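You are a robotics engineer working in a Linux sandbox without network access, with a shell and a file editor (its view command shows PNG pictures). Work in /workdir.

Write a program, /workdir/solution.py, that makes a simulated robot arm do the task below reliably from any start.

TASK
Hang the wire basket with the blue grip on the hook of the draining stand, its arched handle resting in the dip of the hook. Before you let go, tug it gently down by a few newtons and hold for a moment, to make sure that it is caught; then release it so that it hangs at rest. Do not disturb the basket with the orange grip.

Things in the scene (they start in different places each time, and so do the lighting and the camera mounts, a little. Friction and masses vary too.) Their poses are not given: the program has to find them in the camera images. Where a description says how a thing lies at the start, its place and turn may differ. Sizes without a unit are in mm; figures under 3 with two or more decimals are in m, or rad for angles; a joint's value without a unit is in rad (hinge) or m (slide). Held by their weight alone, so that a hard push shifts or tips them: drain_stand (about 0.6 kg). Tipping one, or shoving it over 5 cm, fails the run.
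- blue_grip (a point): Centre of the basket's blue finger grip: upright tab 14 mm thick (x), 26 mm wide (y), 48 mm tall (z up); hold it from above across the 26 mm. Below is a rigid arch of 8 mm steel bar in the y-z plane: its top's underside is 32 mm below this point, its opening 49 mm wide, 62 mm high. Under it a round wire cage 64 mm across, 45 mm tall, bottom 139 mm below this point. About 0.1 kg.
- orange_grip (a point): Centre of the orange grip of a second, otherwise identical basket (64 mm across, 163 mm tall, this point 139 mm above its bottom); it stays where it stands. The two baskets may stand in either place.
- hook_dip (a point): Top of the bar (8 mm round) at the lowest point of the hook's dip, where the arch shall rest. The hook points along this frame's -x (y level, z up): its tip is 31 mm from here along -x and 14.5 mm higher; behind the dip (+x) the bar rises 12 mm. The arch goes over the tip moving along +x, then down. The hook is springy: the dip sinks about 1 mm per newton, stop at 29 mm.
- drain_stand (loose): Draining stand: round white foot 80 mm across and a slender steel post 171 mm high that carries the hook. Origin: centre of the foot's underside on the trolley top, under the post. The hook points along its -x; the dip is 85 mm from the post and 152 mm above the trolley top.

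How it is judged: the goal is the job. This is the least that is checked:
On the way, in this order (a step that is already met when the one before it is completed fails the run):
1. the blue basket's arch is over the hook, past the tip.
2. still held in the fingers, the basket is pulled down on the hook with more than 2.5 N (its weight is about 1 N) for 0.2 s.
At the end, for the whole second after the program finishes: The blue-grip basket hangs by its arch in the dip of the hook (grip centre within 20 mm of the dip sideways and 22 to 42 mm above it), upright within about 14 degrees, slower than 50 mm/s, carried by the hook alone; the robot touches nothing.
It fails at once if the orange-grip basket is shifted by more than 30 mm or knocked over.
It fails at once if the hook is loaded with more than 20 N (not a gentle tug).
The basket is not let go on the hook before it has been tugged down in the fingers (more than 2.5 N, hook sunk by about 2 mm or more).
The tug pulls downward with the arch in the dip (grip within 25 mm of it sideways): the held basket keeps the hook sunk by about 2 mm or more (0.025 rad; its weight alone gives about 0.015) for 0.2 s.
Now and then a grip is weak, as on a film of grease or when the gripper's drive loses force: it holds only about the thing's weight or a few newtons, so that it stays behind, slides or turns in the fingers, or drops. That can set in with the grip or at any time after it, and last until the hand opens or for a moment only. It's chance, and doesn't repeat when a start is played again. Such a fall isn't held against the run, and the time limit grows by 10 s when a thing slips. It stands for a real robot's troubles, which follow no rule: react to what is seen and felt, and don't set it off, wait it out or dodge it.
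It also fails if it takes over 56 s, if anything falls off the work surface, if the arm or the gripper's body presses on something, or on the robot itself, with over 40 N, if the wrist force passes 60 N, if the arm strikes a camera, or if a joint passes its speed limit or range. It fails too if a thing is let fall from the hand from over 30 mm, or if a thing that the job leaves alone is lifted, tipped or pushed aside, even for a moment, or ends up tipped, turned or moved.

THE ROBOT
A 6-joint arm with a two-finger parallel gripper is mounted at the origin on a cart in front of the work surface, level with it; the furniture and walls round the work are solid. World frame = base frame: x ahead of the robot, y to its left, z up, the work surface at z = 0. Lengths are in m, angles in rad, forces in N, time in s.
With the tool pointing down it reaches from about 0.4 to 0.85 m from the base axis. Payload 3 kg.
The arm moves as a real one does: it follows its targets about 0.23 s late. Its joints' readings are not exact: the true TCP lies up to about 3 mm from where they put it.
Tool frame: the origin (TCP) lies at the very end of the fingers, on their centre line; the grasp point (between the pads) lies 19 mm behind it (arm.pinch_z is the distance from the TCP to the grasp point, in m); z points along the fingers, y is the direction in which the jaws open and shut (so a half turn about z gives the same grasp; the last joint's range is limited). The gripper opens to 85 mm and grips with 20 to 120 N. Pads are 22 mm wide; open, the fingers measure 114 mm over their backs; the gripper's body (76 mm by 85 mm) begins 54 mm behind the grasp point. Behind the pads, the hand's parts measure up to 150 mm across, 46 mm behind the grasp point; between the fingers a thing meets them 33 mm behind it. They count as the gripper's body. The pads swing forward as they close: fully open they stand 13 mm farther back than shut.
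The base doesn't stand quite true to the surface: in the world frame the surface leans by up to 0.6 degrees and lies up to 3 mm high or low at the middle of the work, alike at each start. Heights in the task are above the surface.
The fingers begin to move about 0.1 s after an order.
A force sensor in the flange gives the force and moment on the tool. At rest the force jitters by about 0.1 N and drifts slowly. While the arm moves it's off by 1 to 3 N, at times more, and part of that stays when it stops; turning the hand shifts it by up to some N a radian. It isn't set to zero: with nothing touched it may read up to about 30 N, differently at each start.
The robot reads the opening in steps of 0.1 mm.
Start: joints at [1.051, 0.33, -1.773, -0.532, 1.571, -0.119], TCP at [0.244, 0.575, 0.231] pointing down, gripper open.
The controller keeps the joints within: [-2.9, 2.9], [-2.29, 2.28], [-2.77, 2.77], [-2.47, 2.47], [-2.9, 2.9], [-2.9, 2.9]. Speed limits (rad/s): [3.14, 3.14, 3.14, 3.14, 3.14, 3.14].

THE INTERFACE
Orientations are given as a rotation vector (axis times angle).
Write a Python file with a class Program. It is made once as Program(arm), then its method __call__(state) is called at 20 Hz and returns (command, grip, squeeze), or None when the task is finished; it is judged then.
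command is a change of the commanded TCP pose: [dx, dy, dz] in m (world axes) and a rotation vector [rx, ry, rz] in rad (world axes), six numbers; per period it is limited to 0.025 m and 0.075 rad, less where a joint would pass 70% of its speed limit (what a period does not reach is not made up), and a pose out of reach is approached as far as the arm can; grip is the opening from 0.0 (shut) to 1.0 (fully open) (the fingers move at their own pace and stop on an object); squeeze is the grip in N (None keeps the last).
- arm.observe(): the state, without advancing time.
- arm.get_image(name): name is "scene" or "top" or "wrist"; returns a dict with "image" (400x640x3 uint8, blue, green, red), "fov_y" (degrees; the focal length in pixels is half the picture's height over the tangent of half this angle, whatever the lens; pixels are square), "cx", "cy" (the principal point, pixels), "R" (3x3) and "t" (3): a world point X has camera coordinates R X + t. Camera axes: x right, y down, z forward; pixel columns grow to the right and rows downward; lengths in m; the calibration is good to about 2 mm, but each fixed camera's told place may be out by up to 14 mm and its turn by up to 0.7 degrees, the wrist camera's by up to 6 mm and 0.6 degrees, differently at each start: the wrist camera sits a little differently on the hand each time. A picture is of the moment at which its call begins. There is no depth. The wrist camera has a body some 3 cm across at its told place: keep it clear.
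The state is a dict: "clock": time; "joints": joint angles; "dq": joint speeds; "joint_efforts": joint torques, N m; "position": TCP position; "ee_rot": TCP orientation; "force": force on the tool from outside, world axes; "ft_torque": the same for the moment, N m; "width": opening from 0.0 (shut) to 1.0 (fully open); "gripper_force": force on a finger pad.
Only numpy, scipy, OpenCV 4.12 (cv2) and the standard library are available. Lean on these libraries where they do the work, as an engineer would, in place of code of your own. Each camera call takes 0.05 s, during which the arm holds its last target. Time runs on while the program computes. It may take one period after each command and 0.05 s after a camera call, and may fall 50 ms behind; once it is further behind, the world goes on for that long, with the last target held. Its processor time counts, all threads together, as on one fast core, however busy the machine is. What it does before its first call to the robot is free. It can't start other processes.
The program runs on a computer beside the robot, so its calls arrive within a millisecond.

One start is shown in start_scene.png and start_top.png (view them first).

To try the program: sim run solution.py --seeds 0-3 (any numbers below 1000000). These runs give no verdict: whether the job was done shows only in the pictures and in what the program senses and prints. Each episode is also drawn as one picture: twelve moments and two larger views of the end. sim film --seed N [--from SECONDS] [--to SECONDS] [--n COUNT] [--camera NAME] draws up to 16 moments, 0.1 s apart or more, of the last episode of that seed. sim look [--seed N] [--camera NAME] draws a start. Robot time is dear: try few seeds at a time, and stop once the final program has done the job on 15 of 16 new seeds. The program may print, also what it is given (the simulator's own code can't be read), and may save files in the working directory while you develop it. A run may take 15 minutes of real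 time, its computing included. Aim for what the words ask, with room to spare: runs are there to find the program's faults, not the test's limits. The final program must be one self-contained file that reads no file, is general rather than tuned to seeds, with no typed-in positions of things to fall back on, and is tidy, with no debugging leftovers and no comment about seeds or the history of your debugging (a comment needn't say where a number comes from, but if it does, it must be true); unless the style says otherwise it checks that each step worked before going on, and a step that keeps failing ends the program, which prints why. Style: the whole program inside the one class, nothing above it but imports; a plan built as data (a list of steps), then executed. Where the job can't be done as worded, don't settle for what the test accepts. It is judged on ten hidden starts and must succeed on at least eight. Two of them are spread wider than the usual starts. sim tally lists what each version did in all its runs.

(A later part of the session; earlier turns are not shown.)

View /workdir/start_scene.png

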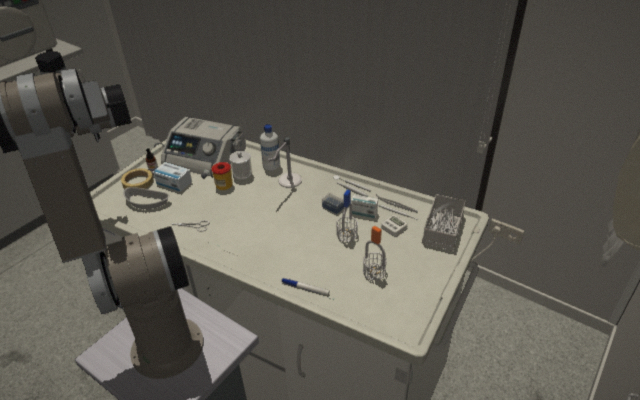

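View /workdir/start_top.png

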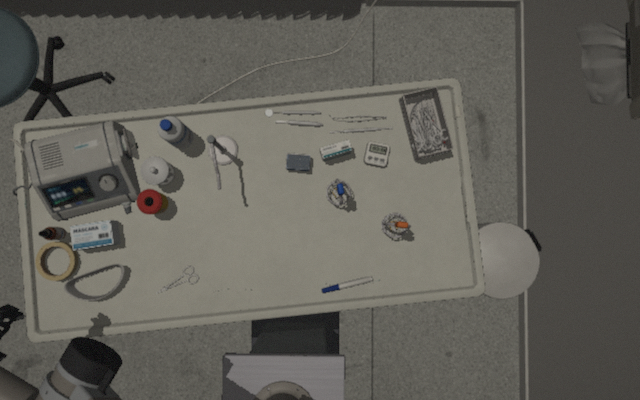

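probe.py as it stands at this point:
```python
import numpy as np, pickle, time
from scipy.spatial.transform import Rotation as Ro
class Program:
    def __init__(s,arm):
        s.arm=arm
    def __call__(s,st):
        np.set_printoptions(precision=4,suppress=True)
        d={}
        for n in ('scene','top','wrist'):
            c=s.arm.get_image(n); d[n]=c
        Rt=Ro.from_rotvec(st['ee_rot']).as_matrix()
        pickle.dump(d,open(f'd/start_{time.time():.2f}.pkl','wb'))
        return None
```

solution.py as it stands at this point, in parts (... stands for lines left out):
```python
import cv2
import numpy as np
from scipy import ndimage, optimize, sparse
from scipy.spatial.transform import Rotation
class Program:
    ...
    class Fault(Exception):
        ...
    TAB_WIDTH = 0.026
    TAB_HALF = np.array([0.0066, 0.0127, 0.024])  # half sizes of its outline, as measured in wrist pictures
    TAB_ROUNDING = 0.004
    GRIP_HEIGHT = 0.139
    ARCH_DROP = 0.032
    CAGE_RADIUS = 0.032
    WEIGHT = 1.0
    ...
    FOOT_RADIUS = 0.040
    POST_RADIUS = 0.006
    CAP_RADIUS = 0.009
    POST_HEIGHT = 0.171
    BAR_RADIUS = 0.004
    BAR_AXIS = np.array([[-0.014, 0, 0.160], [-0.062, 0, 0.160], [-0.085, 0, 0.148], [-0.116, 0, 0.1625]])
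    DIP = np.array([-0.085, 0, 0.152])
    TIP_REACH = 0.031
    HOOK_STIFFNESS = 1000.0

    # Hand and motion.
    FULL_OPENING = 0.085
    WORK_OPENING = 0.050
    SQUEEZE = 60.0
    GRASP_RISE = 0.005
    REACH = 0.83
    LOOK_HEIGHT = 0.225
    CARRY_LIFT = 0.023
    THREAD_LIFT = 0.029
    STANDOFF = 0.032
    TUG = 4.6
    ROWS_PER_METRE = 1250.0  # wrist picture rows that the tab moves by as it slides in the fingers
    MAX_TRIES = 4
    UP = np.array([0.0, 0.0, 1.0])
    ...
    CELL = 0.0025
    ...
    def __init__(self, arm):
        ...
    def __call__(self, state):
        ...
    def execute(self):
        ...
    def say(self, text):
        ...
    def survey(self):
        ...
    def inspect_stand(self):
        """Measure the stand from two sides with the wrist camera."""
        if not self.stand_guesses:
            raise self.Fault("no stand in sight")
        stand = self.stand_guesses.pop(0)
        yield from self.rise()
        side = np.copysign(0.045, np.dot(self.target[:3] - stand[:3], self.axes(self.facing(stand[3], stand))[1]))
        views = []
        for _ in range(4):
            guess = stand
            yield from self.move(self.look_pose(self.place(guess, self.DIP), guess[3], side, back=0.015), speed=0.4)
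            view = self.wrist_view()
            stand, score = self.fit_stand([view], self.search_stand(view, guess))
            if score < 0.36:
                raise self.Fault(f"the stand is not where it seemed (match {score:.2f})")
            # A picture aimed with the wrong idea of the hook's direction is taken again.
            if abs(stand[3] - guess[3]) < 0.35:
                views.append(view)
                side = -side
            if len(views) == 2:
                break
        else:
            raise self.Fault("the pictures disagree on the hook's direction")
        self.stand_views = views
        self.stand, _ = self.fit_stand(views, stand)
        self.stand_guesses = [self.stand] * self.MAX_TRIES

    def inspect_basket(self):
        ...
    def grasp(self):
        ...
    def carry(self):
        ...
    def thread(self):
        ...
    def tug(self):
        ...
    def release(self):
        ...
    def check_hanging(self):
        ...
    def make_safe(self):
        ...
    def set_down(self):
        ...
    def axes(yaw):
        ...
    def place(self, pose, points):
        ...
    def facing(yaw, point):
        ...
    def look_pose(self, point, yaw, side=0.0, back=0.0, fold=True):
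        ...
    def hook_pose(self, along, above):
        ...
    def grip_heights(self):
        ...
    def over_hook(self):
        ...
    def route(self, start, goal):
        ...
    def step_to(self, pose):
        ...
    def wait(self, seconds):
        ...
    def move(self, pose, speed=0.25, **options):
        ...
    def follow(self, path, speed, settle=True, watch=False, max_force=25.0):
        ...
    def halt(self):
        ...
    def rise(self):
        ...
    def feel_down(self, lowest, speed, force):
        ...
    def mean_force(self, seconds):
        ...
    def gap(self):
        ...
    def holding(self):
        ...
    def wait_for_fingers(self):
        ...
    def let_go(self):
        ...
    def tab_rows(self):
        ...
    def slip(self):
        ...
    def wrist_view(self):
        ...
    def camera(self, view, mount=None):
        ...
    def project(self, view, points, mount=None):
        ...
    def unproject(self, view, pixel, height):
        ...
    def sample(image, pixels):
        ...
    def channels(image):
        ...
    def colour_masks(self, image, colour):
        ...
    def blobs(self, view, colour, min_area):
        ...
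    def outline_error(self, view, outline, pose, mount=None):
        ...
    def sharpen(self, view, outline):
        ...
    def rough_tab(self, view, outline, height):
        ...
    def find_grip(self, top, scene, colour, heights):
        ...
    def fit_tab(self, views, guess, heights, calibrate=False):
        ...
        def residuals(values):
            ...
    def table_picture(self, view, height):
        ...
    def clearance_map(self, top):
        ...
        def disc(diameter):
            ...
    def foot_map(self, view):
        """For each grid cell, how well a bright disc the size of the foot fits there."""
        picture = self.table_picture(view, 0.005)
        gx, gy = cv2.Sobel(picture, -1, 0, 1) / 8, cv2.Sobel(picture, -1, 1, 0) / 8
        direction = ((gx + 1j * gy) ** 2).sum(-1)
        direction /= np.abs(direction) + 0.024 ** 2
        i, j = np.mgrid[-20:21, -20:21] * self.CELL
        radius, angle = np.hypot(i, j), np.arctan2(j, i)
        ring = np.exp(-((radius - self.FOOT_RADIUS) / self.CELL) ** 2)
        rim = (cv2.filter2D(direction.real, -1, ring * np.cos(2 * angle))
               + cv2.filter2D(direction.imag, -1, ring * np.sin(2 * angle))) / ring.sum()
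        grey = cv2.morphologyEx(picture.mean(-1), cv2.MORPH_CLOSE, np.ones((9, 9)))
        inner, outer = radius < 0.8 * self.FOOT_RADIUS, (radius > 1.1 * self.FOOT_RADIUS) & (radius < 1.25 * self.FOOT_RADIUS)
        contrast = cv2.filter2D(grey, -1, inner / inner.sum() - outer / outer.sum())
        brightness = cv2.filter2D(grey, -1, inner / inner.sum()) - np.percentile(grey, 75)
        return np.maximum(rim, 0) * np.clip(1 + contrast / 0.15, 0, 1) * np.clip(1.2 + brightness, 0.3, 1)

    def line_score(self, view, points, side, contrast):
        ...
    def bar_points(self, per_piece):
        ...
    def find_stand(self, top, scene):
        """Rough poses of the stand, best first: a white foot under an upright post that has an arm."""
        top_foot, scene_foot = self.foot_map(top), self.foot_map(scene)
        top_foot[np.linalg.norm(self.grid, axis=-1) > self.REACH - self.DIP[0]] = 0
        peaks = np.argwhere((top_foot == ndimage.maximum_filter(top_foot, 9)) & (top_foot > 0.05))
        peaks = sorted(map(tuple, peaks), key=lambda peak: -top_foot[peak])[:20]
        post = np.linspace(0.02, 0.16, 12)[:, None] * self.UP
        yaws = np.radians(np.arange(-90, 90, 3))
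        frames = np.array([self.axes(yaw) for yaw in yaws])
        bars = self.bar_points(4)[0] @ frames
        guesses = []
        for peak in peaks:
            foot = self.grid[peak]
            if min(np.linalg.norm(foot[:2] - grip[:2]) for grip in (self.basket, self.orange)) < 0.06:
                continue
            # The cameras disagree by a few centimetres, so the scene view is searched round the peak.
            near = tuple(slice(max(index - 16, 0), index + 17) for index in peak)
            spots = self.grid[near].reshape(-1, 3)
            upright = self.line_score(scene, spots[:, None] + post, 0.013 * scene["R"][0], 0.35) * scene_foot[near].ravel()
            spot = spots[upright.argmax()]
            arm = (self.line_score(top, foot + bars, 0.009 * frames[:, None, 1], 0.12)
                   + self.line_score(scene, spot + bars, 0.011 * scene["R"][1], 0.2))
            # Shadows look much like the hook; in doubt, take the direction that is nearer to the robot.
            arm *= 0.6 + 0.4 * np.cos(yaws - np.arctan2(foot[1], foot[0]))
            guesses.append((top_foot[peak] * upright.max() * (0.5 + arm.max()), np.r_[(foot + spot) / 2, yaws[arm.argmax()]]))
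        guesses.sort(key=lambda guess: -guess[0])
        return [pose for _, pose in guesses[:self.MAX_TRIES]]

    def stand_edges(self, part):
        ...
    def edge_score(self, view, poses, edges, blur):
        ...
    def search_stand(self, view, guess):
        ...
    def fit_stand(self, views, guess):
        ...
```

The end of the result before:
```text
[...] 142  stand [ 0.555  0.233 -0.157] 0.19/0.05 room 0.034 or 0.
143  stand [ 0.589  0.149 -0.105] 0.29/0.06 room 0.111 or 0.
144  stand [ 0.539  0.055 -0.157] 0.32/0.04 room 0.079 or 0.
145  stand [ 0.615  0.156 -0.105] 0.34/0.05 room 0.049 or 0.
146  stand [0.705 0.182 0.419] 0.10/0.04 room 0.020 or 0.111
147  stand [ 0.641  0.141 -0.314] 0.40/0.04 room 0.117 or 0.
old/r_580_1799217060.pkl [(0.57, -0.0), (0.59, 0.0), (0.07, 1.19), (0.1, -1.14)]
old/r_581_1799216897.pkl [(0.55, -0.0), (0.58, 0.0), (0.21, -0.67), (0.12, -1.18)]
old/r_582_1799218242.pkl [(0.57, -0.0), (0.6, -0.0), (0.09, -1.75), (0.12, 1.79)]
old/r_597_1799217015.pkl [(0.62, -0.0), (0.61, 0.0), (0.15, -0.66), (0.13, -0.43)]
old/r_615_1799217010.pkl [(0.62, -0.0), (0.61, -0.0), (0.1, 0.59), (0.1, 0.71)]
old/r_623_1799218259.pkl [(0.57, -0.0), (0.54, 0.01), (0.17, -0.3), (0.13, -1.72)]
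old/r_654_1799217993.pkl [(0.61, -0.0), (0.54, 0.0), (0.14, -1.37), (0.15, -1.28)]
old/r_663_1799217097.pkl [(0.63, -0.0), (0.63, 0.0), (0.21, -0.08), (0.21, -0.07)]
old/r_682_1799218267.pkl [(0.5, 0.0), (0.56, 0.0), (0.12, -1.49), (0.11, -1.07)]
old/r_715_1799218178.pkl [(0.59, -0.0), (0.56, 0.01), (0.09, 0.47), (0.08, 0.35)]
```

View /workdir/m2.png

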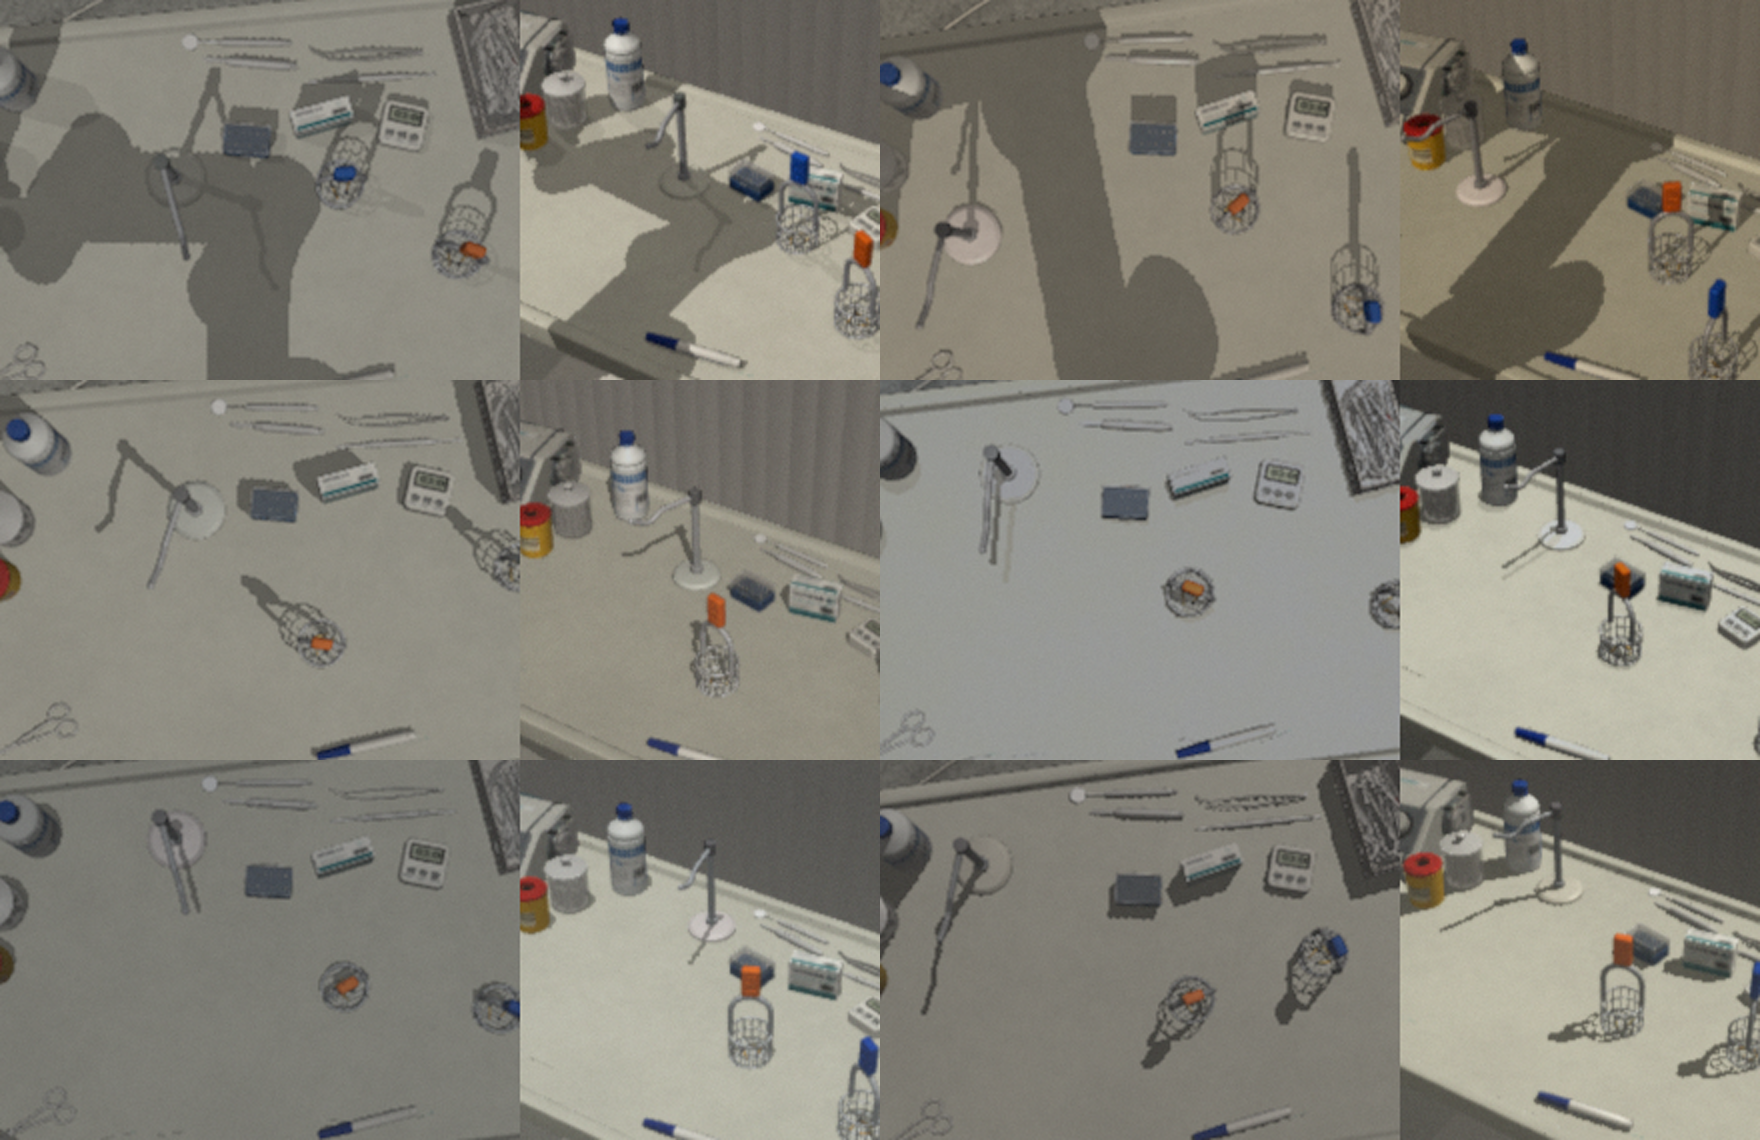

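```bash
cd /workdir; sed -i 's/REACH = 0.83/REACH = 0.80/; s/0.024 \*\* 2/0.016 ** 2/; s/np.clip(1.2 + brightness, 0.3, 1)/np.clip(1.3 + brightness, 0.3, 1)/; s/if score < 0.36/if score < 0.33/' solution.py; python3 c11.py | sed 's/blue.*stand/stand/' | cut -c1-45 | paste - - -; cat solution.py tail.py > dev.py; for s in 12 106 110 111 120 121 123; do sim run dev.py --seeds $s > log_$s.txt & (( $(jobs -r | wc -l) >= 3 )) && wait -n; done; wait; cat log_*.txt | grep -v ': done'; rm log_*
```

```text
45.55  stand [0.674 0.196 0.   ] 0.40/0.05 ro	46.64  stand [0.68  0.094 0.209] 0.40/0.05 ro	44.36  stand [ 0.578  0.081 -0.052] 0.34/0.06
45.42  stand [ 0.584  0.066 -0.052] 0.37/0.09	46.33  stand [0.691 0.105 0.   ] 0.27/0.05 ro	46.94  stand [0.591 0.171 0.   ] 0.47/0.07 ro
58.62  stand [ 0.617  0.13  -0.314] 0.36/0.06	61.84  stand [ 0.657  0.112 -0.157] 0.28/0.05	61.88  stand [ 0.59   0.08  -0.262] 0.24/0.05
62.94  stand [ 0.72   0.098 -0.367] 0.21/0.10	69.44  stand [0.667 0.144 0.105] 0.51/0.04 ro	71.18  stand [0.665 0.125 0.157] 0.34/0.05 ro
68.74  stand [ 0.616  0.129 -0.157] 0.14/0.05	100  stand [0.623 0.161 0.157] 0.23/0.05 room	101  stand [ 0.608  0.179 -0.157] 0.26/0.05 r
102  stand [0.654 0.098 0.105] 0.26/0.07 room	103  stand [ 0.699  0.069 -0.052] 0.19/0.06 r	104  stand [0.586 0.216 0.262] 0.25/0.05 room
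105  stand [ 0.583  0.21  -0.157] 0.23/0.06 r	106  stand [0.508 0.54  1.361] 0.06/0.04 room	107  stand [ 0.644  0.14  -0.262] 0.32/0.05 r
108  stand [ 0.686  0.098 -0.209] 0.20/0.05 r	109  stand [0.609 0.15  0.157] 0.26/0.05 room	110  stand [0.554 0.225 1.204] 0.28/0.05 room
111 no upright blue grip in sight[(np.float64	112  stand [0.619 0.16  0.262] 0.26/0.05 room	113  stand [ 0.586  0.146 -0.105] 0.38/0.05 r
114  stand [0.611 0.108 0.   ] 0.25/0.05 room	115  stand [ 0.547  0.204 -0.052] 0.25/0.05 r	116  stand [0.578 0.189 0.262] 0.34/0.05 room
117  stand [ 0.655  0.079 -0.314] 0.10/0.06 r	118  stand [0.644 0.106 0.105] 0.26/0.05 room	119  stand [ 0.641  0.133 -0.157] 0.43/0.05 r
120  stand [ 0.701  0.12  -0.052] 0.11/0.05 r	121  stand [0.519 0.228 0.314] 0.30/0.05 room	122  stand [0.601 0.121 0.052] 0.40/0.04 room
123  stand [0.708 0.084 0.785] 0.36/0.06 room	124  stand [0.549 0.231 0.209] 0.25/0.06 room	125  stand [ 0.7    0.099 -0.105] 0.22/0.05 r
126  stand [ 0.635  0.164 -0.209] 0.20/0.05 r	127  stand [0.721 0.094 0.314] 0.14/0.06 room	128  stand [0.559 0.21  0.157] 0.18/0.06 room
129  stand [ 0.7    0.086 -0.157] 0.31/0.05 r	130  stand [0.545 0.049 0.052] 0.32/0.04 room	131  stand [0.708 0.12  0.052] 0.14/0.05 room
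132  stand [ 0.633  0.203 -0.209] 0.30/0.05 r	133  stand [ 0.623  0.141 -0.209] 0.33/0.04 r	134  stand [ 0.696  0.098 -0.314] 0.33/0.06 r
135  stand [ 0.609  0.181 -0.314] 0.31/0.04 r	136  stand [ 0.601  0.205 -0.262] 0.27/0.05 r	137  stand [0.66  0.204 0.105] 0.20/0.06 room
138  stand [ 0.574  0.141 -0.209] 0.41/0.06 r	139  stand [ 0.639  0.213 -0.262] 0.26/0.06 r	140  stand [ 0.59   0.179 -0.209] 0.40/0.05 r
141  stand [ 0.645  0.151 -0.262] 0.25/0.07 r	142  stand [ 0.555  0.233 -0.157] 0.22/0.05 r	143  stand [ 0.589  0.149 -0.105] 0.35/0.06 r
144  stand [ 0.539  0.051 -0.209] 0.34/0.05 r	145  stand [ 0.615  0.158 -0.105] 0.44/0.05 r	146  stand [0.705 0.182 0.419] 0.12/0.04 room
147  stand [ 0.641  0.141 -0.314] 0.46/0.05 r		
seed 106: ran (8.28 s, 0.18 s of it while the program computed)
  peaks (forces smoothed over 0.04 s; joint_speed as a share of its limit): {'wrist_N': 2.13, 'joint_speed': 0.4}
  printed:
      1.9 s  inspect_stand: the stand is not where it seemed (match 0.14)
      3.0 s  inspect_stand: the stand is not where it seemed (match 0.18)
      4.6 s  inspect_stand: the stand is not where it seemed (match 0.31)
      6.6 s  inspect_stand: the stand is not where it seemed (match 0.17)
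      7.0 s  giving up, inspect_stand keeps failing: the stand is not where it seemed (match 0.17)
    d/r_0_1799219254.pkl mount [0. 0. 0. 0. 0. 0.] maxslip 0
seed 106 drawn, picture: /workdir/pics/film_34_106.png
1 run
seed 110: ran (24.06 s, 0.46 s of it while the program computed)
  peaks (forces smoothed over 0.04 s; joint_speed as a share of its limit): {'wrist_N': 6.38, 'joint_speed': 0.56}
  printed:
      8.2 s  stand at [ 0.549  0.225  0.    -0.265], match 0.53
      8.2 s  blue grip at [ 0.532 -0.04   0.141 -0.616]
     20.7 s  tugged with 5.2 N
     22.7 s  grip hangs [ 0.2  0.1 -1.5] mm from its place
    d/r_548_1799219353.pkl mount [0.0036 0.0012 0.0019 0.0008 0.004  0.0009] maxslip 1
seed 110 drawn, picture: /workdir/pics/film_35_110.png
1 run
seed 111: ran (23.77 s, 0.32 s of it while the program computed)
  peaks (forces smoothed over 0.04 s; joint_speed as a share of its limit): {'wrist_N': 3.33, 'joint_speed': 0.42}
  printed:
      6.6 s  stand at [ 0.535  0.212 -0.002 -0.246], match 0.56
      6.6 s  blue grip at [ 0.425 -0.293  0.141 -1.47 ]
     20.4 s  tugged with 4.8 N
     22.4 s  grip hangs [0.6 0.  0.7] mm from its place
    d/r_534_1799219462.pkl mount [ 0.0018 -0.0005  0.0022  0.0003 -0.0001 -0.0001] maxslip 1
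seed 111 drawn, picture: /workdir/pics/film_36_111.png
1 run
seed 12: ran (22.73 s, 0.38 s of it while the program computed)
  peaks (forces smoothed over 0.04 s; joint_speed as a share of its limit): {'wrist_N': 3.42, 'joint_speed': 0.58}
  printed:
      6.2 s  stand at [ 0.615  0.13   0.003 -0.238], match 0.58
      6.2 s  blue grip at [ 0.483 -0.025  0.139 -1.639]
     19.3 s  tugged with 4.8 N
     21.4 s  grip hangs [ 0.7  0.8 -1.1] mm from its place
    d/r_615_1799219355.pkl mount [-0.      0.0006  0.0001 -0.0024 -0.0008 -0.0002] maxslip 1
seed 12 drawn, picture: /workdir/pics/film_33_12.png
1 run
seed 120: ran (24.32 s, 0.27 s of it while the program computed)
  peaks (forces smoothed over 0.04 s; joint_speed as a share of its limit): {'wrist_N': 4.06, 'joint_speed': 0.43}
  printed:
      6.7 s  stand at [ 0.697  0.122 -0.001 -0.096], match 0.59
      6.7 s  blue grip at [ 0.514 -0.394  0.139 -0.621]
     21.0 s  tugged with 5.0 N
     23.0 s  grip hangs [ 0.4  0.1 -2.4] mm from its place
    d/r_697_1799219956.pkl mount [-0.0003  0.0036  0.0001  0.0009  0.0012  0.0005] maxslip 2
seed 120 drawn, picture: /workdir/pics/film_37_120.png
1 run
seed 121: ran (32.64 s, 0.29 s of it while the program computed)
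  peaks (forces smoothed over 0.04 s; joint_speed as a share of its limit): {'wrist_N': 6.13, 'joint_speed': 0.41}
  printed:
      6.5 s  stand at [ 0.51   0.22  -0.001  0.271], match 0.58
      6.5 s  blue grip at [ 0.567 -0.369  0.141  0.755]
      9.8 s  carry: the basket slipped
     14.8 s  blue grip at [ 0.568 -0.368  0.141  0.755]
     29.2 s  tugged with 4.3 N
     31.3 s  grip hangs [-0.3  0.4 -1.5] mm from its place
    d/r_509_1799219764.pkl mount [-0.0028 -0.0027  0.0019 -0.0009  0.0022  0.0004] maxslip 9
seed 121 drawn, picture: /workdir/pics/film_38_121.png
1 run
seed 123: ran (24.29 s, 0.34 s of it while the program computed)
  peaks (forces smoothed over 0.04 s; joint_speed as a share of its limit): {'wrist_N': 4.45, 'joint_speed': 0.46}
  printed:
      7.7 s  stand at [0.694 0.081 0.001 0.198], match 0.59
      7.7 s  blue grip at [ 0.577 -0.157  0.142 -1.64 ]
     20.9 s  tugged with 4.8 N
     22.9 s  grip hangs [ 0.1  0.8 -0.9] mm from its place
    d/r_694_1799219723.pkl mount [0.0013 0.0015 0.0027 0.0027 0.002  0.0006] maxslip 2
seed 123 drawn, picture: /workdir/pics/film_39_123.png
1 run
```

```bash
cd /workdir; python3 - <<'E'
import pickle,glob,numpy as np
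L,V,M,S,stand,mount=pickle.load(open(glob.glob('d/r_509*')[0],'rb'))
print([(round(t,1),int(s)) for t,s in S if t<11]);print([(round(s['clock'],1),round(s['gripper_force']),round(s['position'][2],3)) for s,g in L if 7.5<s['clock']<13][::3]);print(M)
E
sim run probe.py --seeds 106 >/dev/null; cat > c13.py <<'E'
import numpy as np,cv2,pickle,glob,types
src=open('solution.py').read()
src=src.replace('            guesses.append(','            print(foot,top_foot[peak].round(2),spot,upright.max().round(2),scene_foot[near].ravel()[upright.argmax()].round(2),arm.max().round(2))\n            guesses.append(')
exec(src);np.set_printoptions(precision=3,suppress=True)
d=pickle.load(open(sorted(glob.glob('d/start*'))[-1],'rb'));P=Program(types.SimpleNamespace(pinch_z=.0187))
P.basket,P.orange=[P.find_grip(d['top'],d['scene'],c,[.139]) for c in('blue','orange')];print(P.find_stand(d['top'],d['scene']))
cv2.imwrite('m.png',cv2.resize(np.vstack([np.hstack([np.exp(P.table_picture(d[n],.005))*1.4,cv2.cvtColor((P.foot_map(d[n])*600).astype('f4'),8)])[::-1,::-1] for n in('top','scene')]).clip(0,255).astype('u1'),None,fx=1.7,fy=1.7))
E
python3 c13.py
```

View /workdir/m.png

```text
[(8.2, 0), (8.3, 0), (8.4, 0), (8.5, 0), (8.6, 0), (8.7, 0), (8.8, 0), (8.9, 0), (9.0, 0), (9.1, 0), (9.2, 0), (9.3, 0), (9.4, 0), (9.5, 0), (9.6, 0), (9.7, 9)]
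[(7.5, 0, np.float64(0.13)), (7.7, 0, np.float64(0.129)), (7.8, 0, np.float64(0.128)), (8.0, 60, np.float64(0.128)), (8.1, 59, np.float64(0.128)), (8.4, 59, np.float64(0.128)), (8.7, 59, np.float64(0.14)), (9.0, 59, np.float64(0.172)), (9.3, 59, np.float64(0.195)), (9.6, 11, np.float64(0.199)), (9.9, 63, np.float64(0.2)), (10.0, 63, np.float64(0.2)), (10.2, 63, np.float64(0.2)), (10.4, 63, np.float64(0.2)), (10.5, 63, np.float64(0.199)), (10.7, 63, np.float64(0.186)), (10.8, 63, np.float64(0.172)), (11.0, 63, np.float64(0.159)), (11.1, 63, np.float64(0.148)), (11.3, 63, np.float64(0.142)), (11.4, 63, np.float64(0.14)), (11.6, 63, np.float64(0.14)), (11.7, 63, np.float64(0.139)), (11.9, 63, np.float64(0.138)), (12.0, 63, np.float64(0.136)), (12.2, 63, np.float64(0.135)), (12.3, 63, np.float64(0.134)), (12.5, 64, np.float64(0.133)), (12.6, 0, np.float64(0.132)), (12.8, 0, np.float64(0.131)), (12.9, 0, np.float64(0.131))]
[(0.5, 'survey: done'), (3.0167, 'inspect_stand: done'), (6.5333, 'stand at [ 0.51   0.22  -0.001  0.271], match 0.58'), (6.5333, 'blue grip at [ 0.567 -0.369  0.141  0.755]'), (6.5333, 'inspect_basket: done'), (8.1417, 'grasp: done'), (9.8417, 'carry: the basket slipped'), (14.7917, 'blue grip at [ 0.568 -0.368  0.141  0.755]'), (14.7917, 'inspect_basket: done'), (16.3917, 'grasp: done'), (22.8917, 'carry: done'), (24.8917, 'thread: done'), (29.2417, 'tugged with 4.3 N'), (29.2417, 'tug: done'), (30.8417, 'release: done'), (31.2917, 'grip hangs [-0.3  0.4 -1.5] mm from its place'), (31.2917, 'check_hanging: done')]
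[0.633 0.343 0.   ] 0.68 [0.635 0.338 0.   ] 0.05 0.27 0.5
[ 0.685 -0.25   0.   ] 0.58 [ 0.65 -0.29  0.  ] 0.03 0.27 0.57
[0.393 0.583 0.   ] 0.53 [0.397 0.59  0.   ] 0.03 0.41 0.54
[0.595 0.47  0.   ] 0.49 [0.573 0.488 0.   ] 0.08 0.4 0.51
[0.58 0.45 0.  ] 0.48 [0.573 0.488 0.   ] 0.08 0.4 0.45
[0.74  0.297 0.   ] 0.45 [0.73 0.29 0.  ] 0.02 0.16 0.32
[0.48  0.523 0.   ] 0.4 [0.502 0.533 0.   ] 0.12 0.45 0.65
[ 0.703 -0.142  0.   ] 0.39 [ 0.67  -0.105  0.   ] 0.06 0.2 0.39
[0.33  0.493 0.   ] 0.39 [0.348 0.505 0.   ] 0.04 0.39 0.85
[0.483 0.488 0.   ] 0.39 [0.5   0.527 0.   ] 0.09 0.32 0.78
[ 0.253 -0.195  0.   ] 0.39 [ 0.263 -0.222  0.   ] 0.01 0.14 0.45
[0.74 0.31 0.  ] 0.38 [0.73 0.29 0.  ] 0.02 0.16 0.32
[ 0.732 -0.382  0.   ] 0.36 [ 0.745 -0.395  0.   ] 0.02 0.11 0.44
[ 0.713 -0.037  0.   ] 0.34 [ 0.748 -0.025  0.   ] 0.03 0.34 0.28
[ 0.78  -0.375  0.   ] 0.34 [ 0.745 -0.395  0.   ] 0.02 0.11 0.86
[0.36  0.453 0.   ] 0.34 [0.385 0.483 0.   ] 0.05 0.14 0.6
[0.675 0.497 0.   ] 0.34 [0.688 0.537 0.   ] 0.03 0.34 0.25
[0.677 0.078 0.   ] 0.33 [0.7  0.08 0.  ] 0.01 0.28 0.37
[0.34  0.465 0.   ] 0.33 [0.348 0.505 0.   ] 0.04 0.39 0.45
[array([0.491, 0.528, 0.   , 1.361]), array([0.491, 0.508, 0.   , 1.257]), array([0.584, 0.479, 0.   , 0.471]), array([0.576, 0.469, 0.   , 0.471])]
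```

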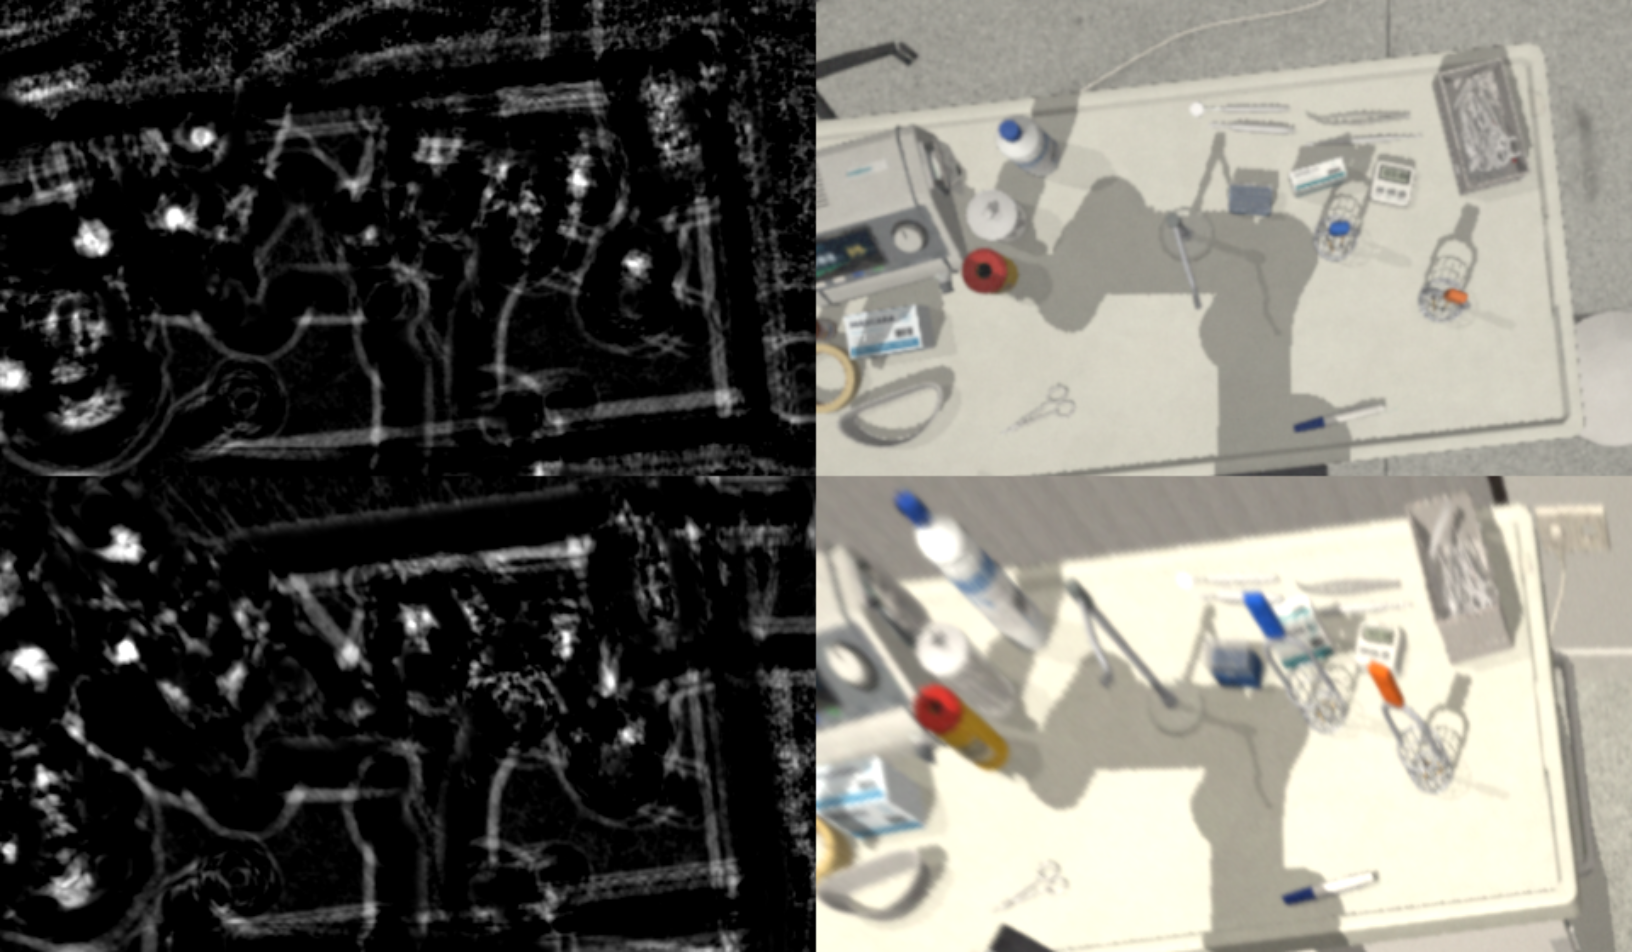

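```bash
cd /workdir; cat > ed.py <<'E'
s=open('solution.py').read()
def rep(a,b):
    global s
    assert s.count(a)==1,a
    s=s.replace(a,b)
rep('-top_foot[peak])[:20]','-top_foot[peak])[:80]')
rep('maximum_filter(top_foot, 9)','maximum_filter(top_foot, 15)')
rep('np.clip(1.3 + brightness, 0.3, 1)','np.clip(1.3 + brightness, 0.5, 1)')
rep('np.clip(1 + contrast / 0.15, 0, 1)','np.clip(1 + contrast / 0.3, 0, 1)')
rep('''            upright = self.line_score(scene, spots[:, None] + post, 0.013 * scene["R"][0], 0.35) * scene_foot[near].ravel()
''','''            upright = self.line_score(scene, spots[:, None] + post, 0.013 * scene["R"][0], 0.3) ** 2
            upright *= scene_foot[near].ravel()
''')
rep('''        return [pose for _, pose in guesses[:self.MAX_TRIES]]''','''        distinct = []
        for _, pose in guesses:
            if all(np.linalg.norm(pose[:2] - other[:2]) > 0.03 for other in distinct):
                distinct.append(pose)
        return distinct''')
open('solution.py','w').write(s)
E
python3 ed.py; python3 c11.py | sed 's/blue.*stand/stand/' | cut -c1-45 | paste - - -
cat > drop.py <<'E'

B3=Program
class Program(B3):
    MODE='@'
    t0=None;over=False
    def __call__(s,st):
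        r=super().__call__(st)
        if r is None or s.over:return r
        done=[m for t,m in s.msgs if m.endswith('done')];last=s.msgs[-1] if s.msgs else (0,'')
        if s.t0 is None and s.in_hand is not None:
            loc=s.axes(s.stand[3])@(st['position']-s.hook_pose(0,0)[:3])
            if {'A':last[1]=='grasp: done' and st['clock']-last[0]>2.3,'B':last[1]=='carry: done' and loc[2]>0,
                'C':last[1]=='carry: done' and loc[0]>-.022,'D':last[1]=='thread: done' and loc[2]<.003}[s.MODE]:
                s.t0=st['clock'];print('LOOSEN',s.t0,loc)
        if s.t0 is not None:
            if s.opening>0 or st['clock']-s.t0>{'A':9,'B':.4,'C':.4,'D':.4}[s.MODE]:s.over=True
            else:return r[0],.0275/.085,r[2]
        return r
E
i=0; for m in A B C D; do cat solution.py tail.py drop.py | sed "s/MODE='@'/MODE='$m'/" > dev$m.py; sim run dev$m.py --seeds $((20+i)) > log_$m.txt & i=$((i+1)); done; wait; cat log_*; rm log_*
```

```text
45.55  stand [0.674 0.196 0.   ] 0.37/0.03 ro	46.64  stand [0.679 0.093 0.209] 0.37/0.03 ro	44.36  stand [ 0.578  0.081 -0.052] 0.34/0.04
45.42  stand [ 0.584  0.066 -0.052] 0.36/0.06	46.33  stand [0.691 0.105 0.   ] 0.28/0.03 ro	46.94  stand [0.591 0.171 0.   ] 0.47/0.04 ro
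58.62  stand [ 0.615  0.133 -0.262] 0.33/0.04	61.84  stand [ 0.656  0.113 -0.105] 0.27/0.03	61.88  stand [ 0.591  0.084 -0.157] 0.23/0.04
62.94  stand [ 0.72   0.098 -0.367] 0.18/0.08	69.44  stand [0.667 0.144 0.105] 0.50/0.02 ro	71.18  stand [0.665 0.125 0.157] 0.31/0.02 ro
68.74  stand [ 0.615  0.136 -0.105] 0.14/0.03	68.19  stand [0.608 0.065 0.314] 0.11/0.02 ro	100  stand [0.623 0.161 0.157] 0.23/0.03 room
101  stand [ 0.608  0.179 -0.157] 0.28/0.03 r	102  stand [0.654 0.098 0.105] 0.26/0.02 room	103  stand [ 0.699  0.069 -0.052] 0.20/0.04 r
104  stand [0.586 0.216 0.262] 0.23/0.04 room	105  stand [ 0.583  0.21  -0.157] 0.23/0.05 r	106  stand [0.614 0.069 0.262] 0.11/0.02 room
107  stand [ 0.644  0.14  -0.262] 0.32/0.04 r	108  stand [ 0.686  0.098 -0.209] 0.19/0.03 r	109  stand [0.609 0.15  0.157] 0.28/0.03 room
110  stand [0.554 0.225 1.204] 0.25/0.02 room	111 no upright blue grip in sight[(np.float64	112  stand [0.619 0.16  0.262] 0.30/0.04 room
113  stand [ 0.586  0.146 -0.105] 0.38/0.03 r	114  stand [0.611 0.106 0.   ] 0.30/0.04 room	115  stand [ 0.549  0.204 -0.052] 0.24/0.04 r
116  stand [0.578 0.191 0.367] 0.28/0.04 room	117  stand [ 0.655  0.079 -0.314] 0.04/0.02 r	118  stand [0.644 0.106 0.105] 0.32/0.03 room
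119  stand [ 0.641  0.133 -0.157] 0.43/0.03 r	120  stand [ 0.701  0.119 -0.052] 0.11/0.03 r	121  stand [0.519 0.228 0.314] 0.29/0.02 room
122  stand [0.601 0.121 0.052] 0.40/0.03 room	123  stand [0.708 0.084 0.785] 0.32/0.02 room	124  stand [0.549 0.231 0.209] 0.24/0.04 room
125  stand [ 0.7    0.099 -0.105] 0.20/0.03 r	126  stand [ 0.635  0.164 -0.209] 0.19/0.03 r	127  stand [0.721 0.094 0.314] 0.10/0.03 room
128  stand [0.559 0.21  0.157] 0.19/0.02 room	129  stand [ 0.7    0.086 -0.157] 0.28/0.02 r	130  stand [0.545 0.049 0.052] 0.38/0.02 room
131  stand [0.709 0.12  0.052] 0.13/0.02 room	132  stand [ 0.633  0.203 -0.209] 0.30/0.02 r	133  stand [ 0.623  0.141 -0.209] 0.32/0.01 r
134  stand [ 0.696  0.098 -0.314] 0.32/0.02 r	135  stand [ 0.609  0.181 -0.314] 0.31/0.02 r	136  stand [ 0.601  0.204 -0.262] 0.28/0.03 r
137  stand [0.66  0.204 0.105] 0.14/0.03 room	138  stand [ 0.574  0.141 -0.209] 0.40/0.03 r	139  stand [ 0.639  0.213 -0.262] 0.27/0.04 r
140  stand [ 0.59   0.179 -0.209] 0.34/0.02 r	141  stand [ 0.645  0.151 -0.262] 0.26/0.02 r	142  stand [ 0.555  0.233 -0.157] 0.25/0.03 r
143  stand [ 0.589  0.149 -0.105] 0.35/0.02 r	144  stand [ 0.539  0.051 -0.209] 0.34/0.02 r	145  stand [ 0.615  0.156 -0.105] 0.41/0.04 r
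146  stand [0.705 0.182 0.419] 0.09/0.02 room	147  stand [ 0.641  0.14  -0.314] 0.45/0.02 r	
seed 20: ran (21.91 s, 0.41 s of it while the program computed)
  peaks (forces smoothed over 0.04 s; joint_speed as a share of its limit): {'wrist_N': 4.55, 'joint_speed': 0.43}
  printed:
      0.5 s  survey: done
      3.3 s  inspect_stand: done
      6.4 s  stand at [ 0.557  0.151 -0.001 -0.122], match 0.47
      6.4 s  blue grip at [ 0.57  -0.256  0.142 -1.182]
      6.4 s  inspect_basket: done
      8.1 s  grasp: done
    LOOSEN 10.3583 [ 0.11755761 -0.38582239  0.02974246]
     10.7 s  carry: the basket slipped
     14.3 s  inspect_basket: the wrist camera does not see the blue grip
     17.5 s  survey: no upright blue grip in sight
     18.4 s  survey: no upright blue grip in sight
     19.3 s  survey: no upright blue grip in sight
     20.2 s  survey: no upright blue grip in sight
     20.6 s  giving up, survey keeps failing: no upright blue grip in sight
    d/r_557_1799220363.pkl mount [ 0.0002  0.0012  0.0025 -0.0023  0.0017  0.0005] maxslip 13
seed 20 drawn, picture: /workdir/pics/film_42_20.png
1 run
seed 21: ran (21.53 s, 0.48 s of it while the program computed)
  peaks (forces smoothed over 0.04 s; joint_speed as a share of its limit): {'wrist_N': 2.98, 'joint_speed': 0.41}
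  printed:
      0.5 s  survey: done
      3.4 s  inspect_stand: done
      6.2 s  stand at [0.66  0.148 0.001 0.297], match 0.62
      6.2 s  blue grip at [ 0.453 -0.18   0.14  -1.29 ]
      6.2 s  inspect_basket: done
      7.9 s  grasp: done
     12.4 s  carry: done
    LOOSEN 12.8833 [-0.06316831  0.00026369  0.00122538]
     13.2 s  thread: the basket slipped
     14.9 s  inspect_basket: the wrist camera does not see the blue grip
     17.2 s  survey: no upright blue grip in sight
     18.1 s  survey: no upright blue grip in sight
     19.0 s  survey: no upright blue grip in sight
     19.8 s  survey: no upright blue grip in sight
     20.2 s  giving up, survey keeps failing: no upright blue grip in sight
    d/r_660_1799220406.pkl mount [0.     0.0014 0.001  0.0029 0.0084 0.001 ] maxslip 13
seed 21 drawn, picture: /workdir/pics/film_43_21.png
1 run
seed 22: ran (20.26 s, 0.41 s of it while the program computed)
  peaks (forces smoothed over 0.04 s; joint_speed as a share of its limit): {'wrist_N': 13.18, 'joint_speed': 0.42}
  printed:
      0.5 s  survey: done
      3.2 s  inspect_stand: done
      6.0 s  stand at [ 0.56   0.159 -0.001 -0.007], match 0.56
      6.0 s  blue grip at [ 0.481 -0.177  0.138 -0.852]
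      6.0 s  inspect_basket: done
      7.7 s  grasp: done
     12.0 s  carry: done
    LOOSEN 13.3083 [-0.01918927  0.00133318  0.03028913]
     14.2 s  thread: done
     16.4 s  tugged with 3.4 N
     16.4 s  tug: done
     18.0 s  release: done
     18.9 s  grip hangs [-2.   0.3 -2.4] mm from its place
     18.9 s  check_hanging: done
    d/r_560_1799220457.pkl mount [ 0.0029  0.0004 -0.0005  0.0011  0.0041  0.0008] maxslip 31
seed 22 drawn, picture: /workdir/pics/film_41_22.png
1 run
seed 23: ran (24.24 s, 0.54 s of it while the program computed)
  peaks (forces smoothed over 0.04 s; joint_speed as a share of its limit): {'wrist_N': 4.04, 'joint_speed': 0.42}
  printed:
      0.5 s  survey: done
      3.6 s  inspect_stand: done
      6.9 s  stand at [ 0.541  0.213  0.002 -0.265], match 0.49
      6.9 s  blue grip at [ 0.53  -0.242  0.142  0.479]
      6.9 s  inspect_basket: done
      8.5 s  grasp: done
     14.8 s  carry: done
     16.8 s  thread: done
    LOOSEN 18.1917 [-8.69871697e-06  2.45418856e-04  2.91252312e-03]
     20.8 s  tugged with 4.7 N
     20.8 s  tug: done
     22.4 s  release: done
     22.9 s  grip hangs [ 0.4  0.5 -2. ] mm from its place
     22.9 s  check_hanging: done
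    d/r_541_1799220464.pkl mount [ 0.0023 -0.0001  0.0027 -0.0031  0.0027  0.0006] maxslip 1
seed 23 drawn, picture: /workdir/pics/film_44_23.png
1 run
```

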